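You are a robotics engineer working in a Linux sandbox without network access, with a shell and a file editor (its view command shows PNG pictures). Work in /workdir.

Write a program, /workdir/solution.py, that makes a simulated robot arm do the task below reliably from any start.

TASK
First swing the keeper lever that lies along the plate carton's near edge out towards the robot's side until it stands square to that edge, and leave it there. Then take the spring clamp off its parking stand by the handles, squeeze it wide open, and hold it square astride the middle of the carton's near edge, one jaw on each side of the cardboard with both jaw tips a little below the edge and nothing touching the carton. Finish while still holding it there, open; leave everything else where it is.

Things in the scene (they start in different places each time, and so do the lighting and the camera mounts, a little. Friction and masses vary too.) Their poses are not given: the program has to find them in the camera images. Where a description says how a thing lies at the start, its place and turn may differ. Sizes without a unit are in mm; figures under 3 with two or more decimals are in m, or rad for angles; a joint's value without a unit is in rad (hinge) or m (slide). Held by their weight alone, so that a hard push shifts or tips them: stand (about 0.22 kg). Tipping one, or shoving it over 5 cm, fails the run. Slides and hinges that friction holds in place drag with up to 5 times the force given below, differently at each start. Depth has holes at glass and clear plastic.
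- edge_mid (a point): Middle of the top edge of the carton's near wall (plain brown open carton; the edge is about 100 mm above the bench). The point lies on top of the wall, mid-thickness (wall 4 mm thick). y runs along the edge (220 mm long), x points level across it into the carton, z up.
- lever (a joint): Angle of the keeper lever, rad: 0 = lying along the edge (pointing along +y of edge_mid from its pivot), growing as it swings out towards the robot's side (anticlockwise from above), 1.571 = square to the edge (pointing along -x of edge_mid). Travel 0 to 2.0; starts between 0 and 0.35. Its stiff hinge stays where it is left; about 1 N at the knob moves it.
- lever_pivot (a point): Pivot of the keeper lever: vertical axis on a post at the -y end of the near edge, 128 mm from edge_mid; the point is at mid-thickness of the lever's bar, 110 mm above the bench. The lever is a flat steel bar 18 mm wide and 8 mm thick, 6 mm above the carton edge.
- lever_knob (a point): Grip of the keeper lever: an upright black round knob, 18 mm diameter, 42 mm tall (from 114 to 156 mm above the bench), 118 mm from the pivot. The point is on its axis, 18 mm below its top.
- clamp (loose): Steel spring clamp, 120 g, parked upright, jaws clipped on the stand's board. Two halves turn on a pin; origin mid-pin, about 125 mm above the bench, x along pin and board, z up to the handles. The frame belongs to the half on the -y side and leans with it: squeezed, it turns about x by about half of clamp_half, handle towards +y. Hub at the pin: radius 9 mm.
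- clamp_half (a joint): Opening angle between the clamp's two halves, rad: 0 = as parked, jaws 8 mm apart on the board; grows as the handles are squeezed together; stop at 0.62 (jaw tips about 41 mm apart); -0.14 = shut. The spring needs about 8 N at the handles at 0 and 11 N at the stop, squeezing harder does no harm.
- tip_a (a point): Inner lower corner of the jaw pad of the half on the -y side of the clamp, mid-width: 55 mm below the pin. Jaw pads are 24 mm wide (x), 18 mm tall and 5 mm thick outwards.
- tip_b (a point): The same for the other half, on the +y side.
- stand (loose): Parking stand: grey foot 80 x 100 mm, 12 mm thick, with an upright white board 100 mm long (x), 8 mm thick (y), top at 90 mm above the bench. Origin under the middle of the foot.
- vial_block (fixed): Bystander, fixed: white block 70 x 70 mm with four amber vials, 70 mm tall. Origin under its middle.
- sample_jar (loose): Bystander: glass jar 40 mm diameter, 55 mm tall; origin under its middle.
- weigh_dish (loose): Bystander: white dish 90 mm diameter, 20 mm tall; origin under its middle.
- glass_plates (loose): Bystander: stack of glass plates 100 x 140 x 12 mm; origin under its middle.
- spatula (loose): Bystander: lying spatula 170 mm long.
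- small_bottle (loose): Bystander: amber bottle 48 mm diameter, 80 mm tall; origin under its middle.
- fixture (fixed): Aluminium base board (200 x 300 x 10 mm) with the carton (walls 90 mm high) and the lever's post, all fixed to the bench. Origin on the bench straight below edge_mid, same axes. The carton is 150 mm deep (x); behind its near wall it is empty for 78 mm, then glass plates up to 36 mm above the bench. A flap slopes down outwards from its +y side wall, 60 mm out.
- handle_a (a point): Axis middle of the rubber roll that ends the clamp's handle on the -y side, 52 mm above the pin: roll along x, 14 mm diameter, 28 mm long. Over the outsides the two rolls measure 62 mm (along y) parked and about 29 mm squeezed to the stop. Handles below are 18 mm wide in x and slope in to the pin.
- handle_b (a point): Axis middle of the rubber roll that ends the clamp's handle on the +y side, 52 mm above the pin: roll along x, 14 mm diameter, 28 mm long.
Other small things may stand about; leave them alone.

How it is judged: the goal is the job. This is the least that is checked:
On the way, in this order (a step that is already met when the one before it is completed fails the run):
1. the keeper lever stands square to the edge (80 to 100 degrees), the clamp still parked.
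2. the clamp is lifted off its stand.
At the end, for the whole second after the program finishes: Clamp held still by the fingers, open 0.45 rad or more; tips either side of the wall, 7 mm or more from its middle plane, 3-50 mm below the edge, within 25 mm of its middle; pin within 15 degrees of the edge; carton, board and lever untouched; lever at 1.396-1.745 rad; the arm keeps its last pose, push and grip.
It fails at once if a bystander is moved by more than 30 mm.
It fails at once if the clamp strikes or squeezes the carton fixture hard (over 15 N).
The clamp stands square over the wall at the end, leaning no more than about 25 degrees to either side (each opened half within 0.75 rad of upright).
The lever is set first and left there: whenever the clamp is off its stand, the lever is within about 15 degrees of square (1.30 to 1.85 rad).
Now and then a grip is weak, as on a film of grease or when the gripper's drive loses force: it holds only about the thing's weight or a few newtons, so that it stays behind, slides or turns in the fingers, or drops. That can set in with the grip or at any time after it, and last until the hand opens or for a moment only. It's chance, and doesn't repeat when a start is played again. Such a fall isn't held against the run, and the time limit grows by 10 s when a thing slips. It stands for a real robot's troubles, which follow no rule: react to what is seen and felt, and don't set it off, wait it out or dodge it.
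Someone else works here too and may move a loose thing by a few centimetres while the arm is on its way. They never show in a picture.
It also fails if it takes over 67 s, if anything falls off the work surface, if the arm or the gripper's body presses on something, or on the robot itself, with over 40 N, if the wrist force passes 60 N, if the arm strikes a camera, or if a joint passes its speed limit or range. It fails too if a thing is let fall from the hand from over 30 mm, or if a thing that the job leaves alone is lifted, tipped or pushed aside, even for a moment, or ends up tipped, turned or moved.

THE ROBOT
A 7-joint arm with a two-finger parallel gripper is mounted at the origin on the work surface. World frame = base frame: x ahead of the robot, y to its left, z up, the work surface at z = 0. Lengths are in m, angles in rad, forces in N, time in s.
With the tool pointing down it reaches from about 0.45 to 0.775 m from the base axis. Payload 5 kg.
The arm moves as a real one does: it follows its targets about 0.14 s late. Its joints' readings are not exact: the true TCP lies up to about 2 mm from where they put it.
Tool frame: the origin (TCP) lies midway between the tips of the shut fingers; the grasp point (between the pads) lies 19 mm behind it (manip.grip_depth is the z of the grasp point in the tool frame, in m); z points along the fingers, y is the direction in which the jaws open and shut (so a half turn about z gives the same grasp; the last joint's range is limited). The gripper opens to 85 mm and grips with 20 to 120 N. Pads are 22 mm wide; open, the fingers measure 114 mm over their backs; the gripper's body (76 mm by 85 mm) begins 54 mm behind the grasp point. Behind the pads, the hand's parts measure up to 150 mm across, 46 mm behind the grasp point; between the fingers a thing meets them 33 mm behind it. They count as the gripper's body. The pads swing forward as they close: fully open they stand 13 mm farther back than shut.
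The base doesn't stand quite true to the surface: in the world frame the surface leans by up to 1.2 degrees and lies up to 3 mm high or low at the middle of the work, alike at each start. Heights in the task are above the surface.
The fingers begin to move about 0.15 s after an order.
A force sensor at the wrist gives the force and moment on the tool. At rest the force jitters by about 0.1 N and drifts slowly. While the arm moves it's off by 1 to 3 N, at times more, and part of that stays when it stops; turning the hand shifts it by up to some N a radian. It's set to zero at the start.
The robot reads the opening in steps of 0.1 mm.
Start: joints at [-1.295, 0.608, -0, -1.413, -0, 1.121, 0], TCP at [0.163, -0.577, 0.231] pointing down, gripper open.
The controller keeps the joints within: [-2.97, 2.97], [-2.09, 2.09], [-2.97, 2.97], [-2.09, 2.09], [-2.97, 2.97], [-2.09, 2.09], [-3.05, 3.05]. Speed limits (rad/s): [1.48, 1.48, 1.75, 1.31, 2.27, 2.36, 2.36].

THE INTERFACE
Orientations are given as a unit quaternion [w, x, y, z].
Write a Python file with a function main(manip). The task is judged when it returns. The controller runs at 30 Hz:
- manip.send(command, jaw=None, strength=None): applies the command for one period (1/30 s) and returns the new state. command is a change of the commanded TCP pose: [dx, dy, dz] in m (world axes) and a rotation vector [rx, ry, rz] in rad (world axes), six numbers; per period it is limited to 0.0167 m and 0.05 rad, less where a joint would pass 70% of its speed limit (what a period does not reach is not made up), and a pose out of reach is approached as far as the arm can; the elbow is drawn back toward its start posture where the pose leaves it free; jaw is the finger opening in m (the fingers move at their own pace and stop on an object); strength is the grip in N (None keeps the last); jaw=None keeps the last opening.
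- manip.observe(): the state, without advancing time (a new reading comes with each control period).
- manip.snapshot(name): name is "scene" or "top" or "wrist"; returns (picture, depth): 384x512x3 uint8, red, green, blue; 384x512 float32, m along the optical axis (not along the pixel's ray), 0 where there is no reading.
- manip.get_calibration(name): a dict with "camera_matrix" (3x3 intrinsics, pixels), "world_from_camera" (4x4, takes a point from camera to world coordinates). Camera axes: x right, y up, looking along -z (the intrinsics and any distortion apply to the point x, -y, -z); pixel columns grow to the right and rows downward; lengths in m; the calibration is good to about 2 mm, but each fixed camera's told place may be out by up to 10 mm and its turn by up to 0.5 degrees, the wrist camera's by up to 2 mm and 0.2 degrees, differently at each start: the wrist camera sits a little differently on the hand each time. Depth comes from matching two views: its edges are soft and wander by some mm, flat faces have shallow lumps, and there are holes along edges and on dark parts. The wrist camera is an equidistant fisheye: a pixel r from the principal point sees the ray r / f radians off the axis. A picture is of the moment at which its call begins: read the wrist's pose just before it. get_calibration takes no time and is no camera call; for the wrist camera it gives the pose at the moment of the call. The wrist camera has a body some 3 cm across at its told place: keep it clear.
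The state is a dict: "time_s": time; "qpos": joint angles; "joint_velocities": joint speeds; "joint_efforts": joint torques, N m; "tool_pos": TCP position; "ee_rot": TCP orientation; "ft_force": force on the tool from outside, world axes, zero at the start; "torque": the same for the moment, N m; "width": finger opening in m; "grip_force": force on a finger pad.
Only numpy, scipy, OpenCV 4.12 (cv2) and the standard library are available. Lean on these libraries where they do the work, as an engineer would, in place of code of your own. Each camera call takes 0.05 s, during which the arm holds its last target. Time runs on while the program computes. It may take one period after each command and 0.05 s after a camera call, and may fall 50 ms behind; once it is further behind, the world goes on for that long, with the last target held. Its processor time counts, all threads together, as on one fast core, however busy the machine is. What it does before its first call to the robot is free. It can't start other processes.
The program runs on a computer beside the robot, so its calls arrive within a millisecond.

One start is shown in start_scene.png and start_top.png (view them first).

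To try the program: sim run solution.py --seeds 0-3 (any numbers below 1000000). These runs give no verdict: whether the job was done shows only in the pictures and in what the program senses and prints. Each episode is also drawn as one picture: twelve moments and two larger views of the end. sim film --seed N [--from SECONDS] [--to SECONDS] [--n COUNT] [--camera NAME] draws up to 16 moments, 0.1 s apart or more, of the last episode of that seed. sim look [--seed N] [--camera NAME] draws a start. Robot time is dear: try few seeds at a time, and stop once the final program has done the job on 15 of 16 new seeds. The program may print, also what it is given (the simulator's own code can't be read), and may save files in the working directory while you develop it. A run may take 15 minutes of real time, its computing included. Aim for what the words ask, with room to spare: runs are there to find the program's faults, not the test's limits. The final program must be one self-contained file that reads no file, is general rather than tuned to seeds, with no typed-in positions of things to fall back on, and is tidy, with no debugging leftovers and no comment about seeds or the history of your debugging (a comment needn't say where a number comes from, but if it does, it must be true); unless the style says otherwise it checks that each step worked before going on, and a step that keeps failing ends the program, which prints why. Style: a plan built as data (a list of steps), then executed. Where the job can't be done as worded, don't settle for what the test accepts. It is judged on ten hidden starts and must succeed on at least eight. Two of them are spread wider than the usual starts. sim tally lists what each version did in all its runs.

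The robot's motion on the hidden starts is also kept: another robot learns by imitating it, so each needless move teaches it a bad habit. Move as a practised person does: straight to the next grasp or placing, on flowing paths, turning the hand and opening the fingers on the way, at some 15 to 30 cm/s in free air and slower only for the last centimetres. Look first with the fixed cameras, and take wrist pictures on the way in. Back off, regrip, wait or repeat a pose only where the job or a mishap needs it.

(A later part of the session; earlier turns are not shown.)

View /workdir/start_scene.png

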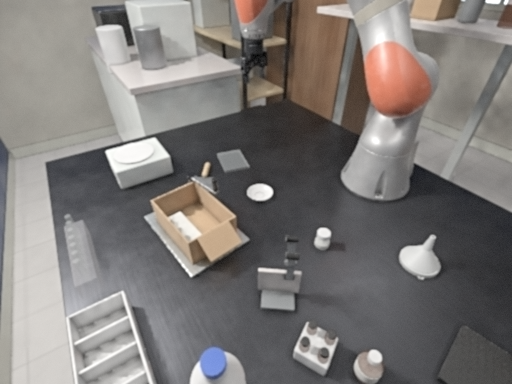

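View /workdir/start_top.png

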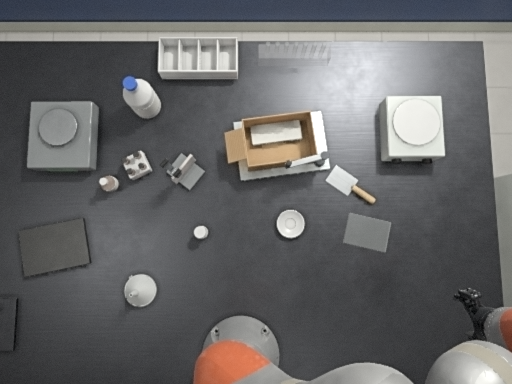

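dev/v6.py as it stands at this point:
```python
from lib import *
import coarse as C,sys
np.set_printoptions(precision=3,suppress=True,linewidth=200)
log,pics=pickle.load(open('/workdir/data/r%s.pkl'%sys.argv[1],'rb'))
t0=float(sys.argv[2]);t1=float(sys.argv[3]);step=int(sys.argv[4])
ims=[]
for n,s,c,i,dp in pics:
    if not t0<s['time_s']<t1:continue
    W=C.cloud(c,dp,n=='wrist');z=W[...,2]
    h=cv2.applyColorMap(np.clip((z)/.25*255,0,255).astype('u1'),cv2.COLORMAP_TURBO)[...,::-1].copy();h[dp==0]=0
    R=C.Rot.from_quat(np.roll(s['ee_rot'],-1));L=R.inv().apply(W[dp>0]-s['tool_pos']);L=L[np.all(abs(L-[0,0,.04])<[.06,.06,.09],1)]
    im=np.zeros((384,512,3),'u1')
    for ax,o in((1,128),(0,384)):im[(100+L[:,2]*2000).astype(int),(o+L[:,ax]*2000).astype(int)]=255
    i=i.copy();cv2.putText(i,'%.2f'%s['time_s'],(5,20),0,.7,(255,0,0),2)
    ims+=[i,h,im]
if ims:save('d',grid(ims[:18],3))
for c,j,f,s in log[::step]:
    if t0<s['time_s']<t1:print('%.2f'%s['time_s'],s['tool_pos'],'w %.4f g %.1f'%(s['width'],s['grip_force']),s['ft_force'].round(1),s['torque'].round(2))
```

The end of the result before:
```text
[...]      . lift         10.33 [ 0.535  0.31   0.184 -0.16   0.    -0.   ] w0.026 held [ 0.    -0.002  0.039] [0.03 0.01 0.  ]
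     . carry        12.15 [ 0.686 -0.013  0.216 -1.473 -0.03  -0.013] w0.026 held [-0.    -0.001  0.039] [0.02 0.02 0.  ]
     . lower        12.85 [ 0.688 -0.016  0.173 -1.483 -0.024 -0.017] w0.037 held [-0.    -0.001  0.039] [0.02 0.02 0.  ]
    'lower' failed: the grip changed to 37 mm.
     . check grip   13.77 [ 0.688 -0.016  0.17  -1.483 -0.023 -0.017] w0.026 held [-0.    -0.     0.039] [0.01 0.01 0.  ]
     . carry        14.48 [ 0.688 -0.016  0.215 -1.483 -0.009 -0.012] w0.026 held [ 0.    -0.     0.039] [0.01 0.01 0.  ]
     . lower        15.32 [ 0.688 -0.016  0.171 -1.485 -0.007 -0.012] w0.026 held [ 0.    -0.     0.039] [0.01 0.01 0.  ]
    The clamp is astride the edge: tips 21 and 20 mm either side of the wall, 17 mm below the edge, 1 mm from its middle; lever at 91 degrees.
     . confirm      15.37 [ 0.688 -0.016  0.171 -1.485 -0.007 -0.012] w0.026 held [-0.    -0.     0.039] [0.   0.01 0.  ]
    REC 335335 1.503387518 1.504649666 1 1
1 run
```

```bash
cd /workdir; sim film --seed 21 --from 19.8 --to 22.2 --n 12 --camera wrist; sim film --seed 21 --from 9.7 --to 11.2 --n 12 --camera wrist; cd dev; python3 v6.py 365122 9.9 11 1;  python3 v6.py 365122 20.2 21.7 2
```

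```text
picture: /workdir/pics/part_0_21.png
picture: /workdir/pics/part_1_21.png
9.91 [0.452 0.371 0.159] w 0.0259 g 47.3 [ 0.8 -0.2 -3.5] [-0.03  0.03  0.  ]
9.94 [0.452 0.371 0.162] w 0.0272 g 15.0 [ 0.5 -0.8 -3.8] [-0.04  0.   -0.01]
9.97 [0.452 0.371 0.165] w 0.0318 g 9.1 [ 0.4 -1.2 -3.4] [-0.03  0.01 -0.01]
10.01 [0.452 0.37  0.169] w 0.0366 g 8.6 [ 0.2  0.  -2.9] [-0.03  0.02 -0.01]
10.04 [0.452 0.37  0.173] w 0.0416 g 8.1 [ 0.6  0.4 -2.6] [-0.    0.02  0.02]
10.07 [0.452 0.37  0.177] w 0.0466 g 7.7 [ 1.   0.7 -0.2] [-0.02  0.01  0.  ]
10.11 [0.452 0.371 0.181] w 0.0515 g 7.2 [0.5 0.1 1.6] [-0.01  0.02  0.01]
10.14 [0.452 0.371 0.183] w 0.0565 g 6.7 [ 0.2 -0.7  0.7] [-0.01 -0.   -0.01]
10.18 [0.452 0.37  0.184] w 0.0614 g 6.3 [-0.1 -0.6 -0.1] [-0.02  0.01 -0.  ]
10.21 [0.452 0.37  0.185] w 0.0661 g 5.8 [ 0.1 -0.5 -0.5] [-0.03  0.   -0.01]
10.24 [0.452 0.37  0.186] w 0.0708 g 0.0 [-0.2 -0.4  0.6] [-0.02  0.01 -0.  ]
10.28 [0.452 0.37  0.186] w 0.0752 g 0.0 [-0.1  0.2 -0. ] [-0.03  0.   -0.  ]
10.31 [0.452 0.37  0.186] w 0.0798 g 0.0 [ 0.3 -0.1 -0.3] [-0.03  0.01 -0.01]
10.34 [0.452 0.37  0.187] w 0.0839 g 0.0 [0.1 0.1 0. ] [-0.02  0.02 -0.  ]
10.38 [0.452 0.37  0.187] w 0.0849 g 0.0 [0.  0.1 0.1] [-0.01  0.   -0.02]
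10.41 [0.452 0.37  0.187] w 0.0850 g 1.0 [ 0.7 -0.5 -1.1] [-0.22 -0.18 -0.01]
10.44 [0.452 0.37  0.187] w 0.0850 g 0.3 [ 0.4 -0.7 -0.3] [-0.11 -0.03 -0.  ]
10.47 [0.452 0.37  0.187] w 0.0836 g 0.2 [ 0.7 -0.6  0.5] [-0.09 -0.07 -0.  ]
10.51 [0.452 0.37  0.187] w 0.0795 g 0.0 [ 0.1 -0.2 -0.4] [-0.02  0.   -0.  ]
10.54 [0.452 0.37  0.187] w 0.0750 g 0.0 [ 0.  -0.1  0.1] [-0.01  0.01  0.01]
10.57 [0.452 0.37  0.187] w 0.0705 g 0.2 [ 0.1 -0.1  0.1] [-0.07 -0.04  0.  ]
10.61 [0.452 0.37  0.187] w 0.0659 g 24.3 [-0.3 -1.9 50.8] [-0.12  0.22 -0.  ]
10.64 [0.452 0.371 0.188] w 0.0610 g 18.8 [-1.5  0.9 40.8] [ 0.25  0.32 -0.01]
10.68 [0.452 0.371 0.189] w 0.0561 g 16.6 [-1.2  0.7 36. ] [ 0.31  0.29 -0.01]
10.71 [0.452 0.371 0.189] w 0.0511 g 15.1 [-1.5  0.3 31.5] [0.27 0.28 0.  ]
10.74 [0.452 0.371 0.189] w 0.0461 g 14.0 [-1.2  0.4 30. ] [0.25 0.28 0.  ]
10.78 [0.453 0.371 0.189] w 0.0409 g 13.1 [-1.1  0.5 27.8] [0.2  0.23 0.  ]
10.81 [0.453 0.371 0.189] w 0.0398 g 9.8 [-0.5  0.5  9.8] [0.16 0.14 0.01]
10.84 [0.452 0.371 0.188] w 0.0442 g 8.0 [-0.3 -0.  -1.8] [-0.02 -0.01  0.  ]
10.88 [0.452 0.371 0.188] w 0.0491 g 7.5 [-0.1 -0.1 -1.6] [-0.06  0.06 -0.01]
10.91 [0.452 0.371 0.188] w 0.0540 g 7.0 [-0.2  0.1 -1.5] [-0.01  0.01  0.  ]
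10.94 [0.452 0.37  0.188] w 0.0589 g 6.5 [-0.1 -0.3 -1.4] [-0.03  0.04  0.  ]
10.97 [0.452 0.37  0.188] w 0.0638 g 6.0 [-0.   0.2 -1.6] [-0.01  0.02  0.  ]
20.22 [0.411 0.208 0.049] w 0.0250 g 21.7 [ 0.  -0.  -1.4] [ 0.74 -0.87  0.  ]
20.28 [0.411 0.208 0.044] w 0.0250 g 21.7 [ 0.5 -0.7 -0.7] [ 0.74 -0.86  0.  ]
20.35 [0.411 0.208 0.04 ] w 0.0250 g 21.7 [ 0.4  0.3 -0.9] [ 0.75 -0.87 -0.  ]
20.42 [0.411 0.208 0.035] w 0.0250 g 21.7 [ 0. -0. -2.] [ 0.76 -0.87  0.01]
20.48 [0.411 0.208 0.032] w 0.0250 g 21.7 [ 0.1 -0.4 -1.9] [ 0.77 -0.87 -0.01]
20.55 [0.411 0.208 0.03 ] w 0.0250 g 21.7 [ 0.3 -0.4 -1.5] [ 0.76 -0.87 -0.01]
20.62 [0.411 0.208 0.03 ] w 0.0250 g 21.7 [ 0.3 -0.4 -1.3] [ 0.75 -0.85  0.  ]
20.68 [0.411 0.208 0.029] w 0.0250 g 21.7 [ 0.1 -0.3 -1.5] [ 0.75 -0.86 -0.01]
20.75 [0.411 0.208 0.029] w 0.0309 g 0.7 [ 0.1 -0.1 -0.7] [ 0.74 -0.84 -0.02]
20.82 [0.411 0.208 0.029] w 0.0406 g 0.0 [-0.  -0.3  0.4] [ 0.58 -0.68 -0.01]
20.88 [0.411 0.208 0.029] w 0.0420 g 0.0 [ 0.1 -0.1  0.1] [ 0.59 -0.68  0.01]
20.95 [0.411 0.209 0.029] w 0.0420 g 0.0 [-0.4 -0.8 -0. ] [ 0.59 -0.69  0.  ]
21.02 [0.412 0.209 0.029] w 0.0420 g 0.0 [-0.4 -0.2 -0.3] [ 0.58 -0.68  0.  ]
21.08 [0.414 0.211 0.031] w 0.0420 g 0.0 [-0.4 -0.6 -0.8] [ 0.57 -0.69 -0.01]
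21.15 [0.418 0.214 0.035] w 0.0420 g 0.0 [ 0.  -0.3 -0.7] [ 0.58 -0.68 -0.  ]
21.22 [0.423 0.218 0.039] w 0.0420 g 0.0 [0.8 0.2 0.7] [ 0.57 -0.68 -0.01]
21.28 [0.428 0.223 0.044] w 0.0420 g 0.0 [0.4 0.6 0.6] [ 0.58 -0.69  0.01]
21.35 [0.434 0.228 0.05 ] w 0.0420 g 0.0 [-0.3 -0.6 -0.1] [ 0.58 -0.69  0.  ]
21.42 [0.439 0.232 0.056] w 0.0420 g 0.0 [-0.2  1.1  0.1] [ 0.61 -0.72 -0.  ]
21.48 [0.443 0.236 0.063] w 0.0420 g 0.0 [ 1.   0.2 -0.6] [ 0.61 -0.73 -0.  ]
21.55 [0.446 0.237 0.071] w 0.0420 g 0.0 [-0.3 -0.2 -0.3] [ 0.6  -0.71 -0.  ]
21.62 [0.447 0.238 0.08 ] w 0.0420 g 0.0 [-0.8  0.3 -0.3] [ 0.59 -0.7  -0.01]
21.68 [0.447 0.239 0.09 ] w 0.0420 g 0.0 [-1.2  0.4  0.3] [ 0.58 -0.69 -0.01]
```

View /workdir/pics/part_0_21.png

View /workdir/pics/part_1_21.png

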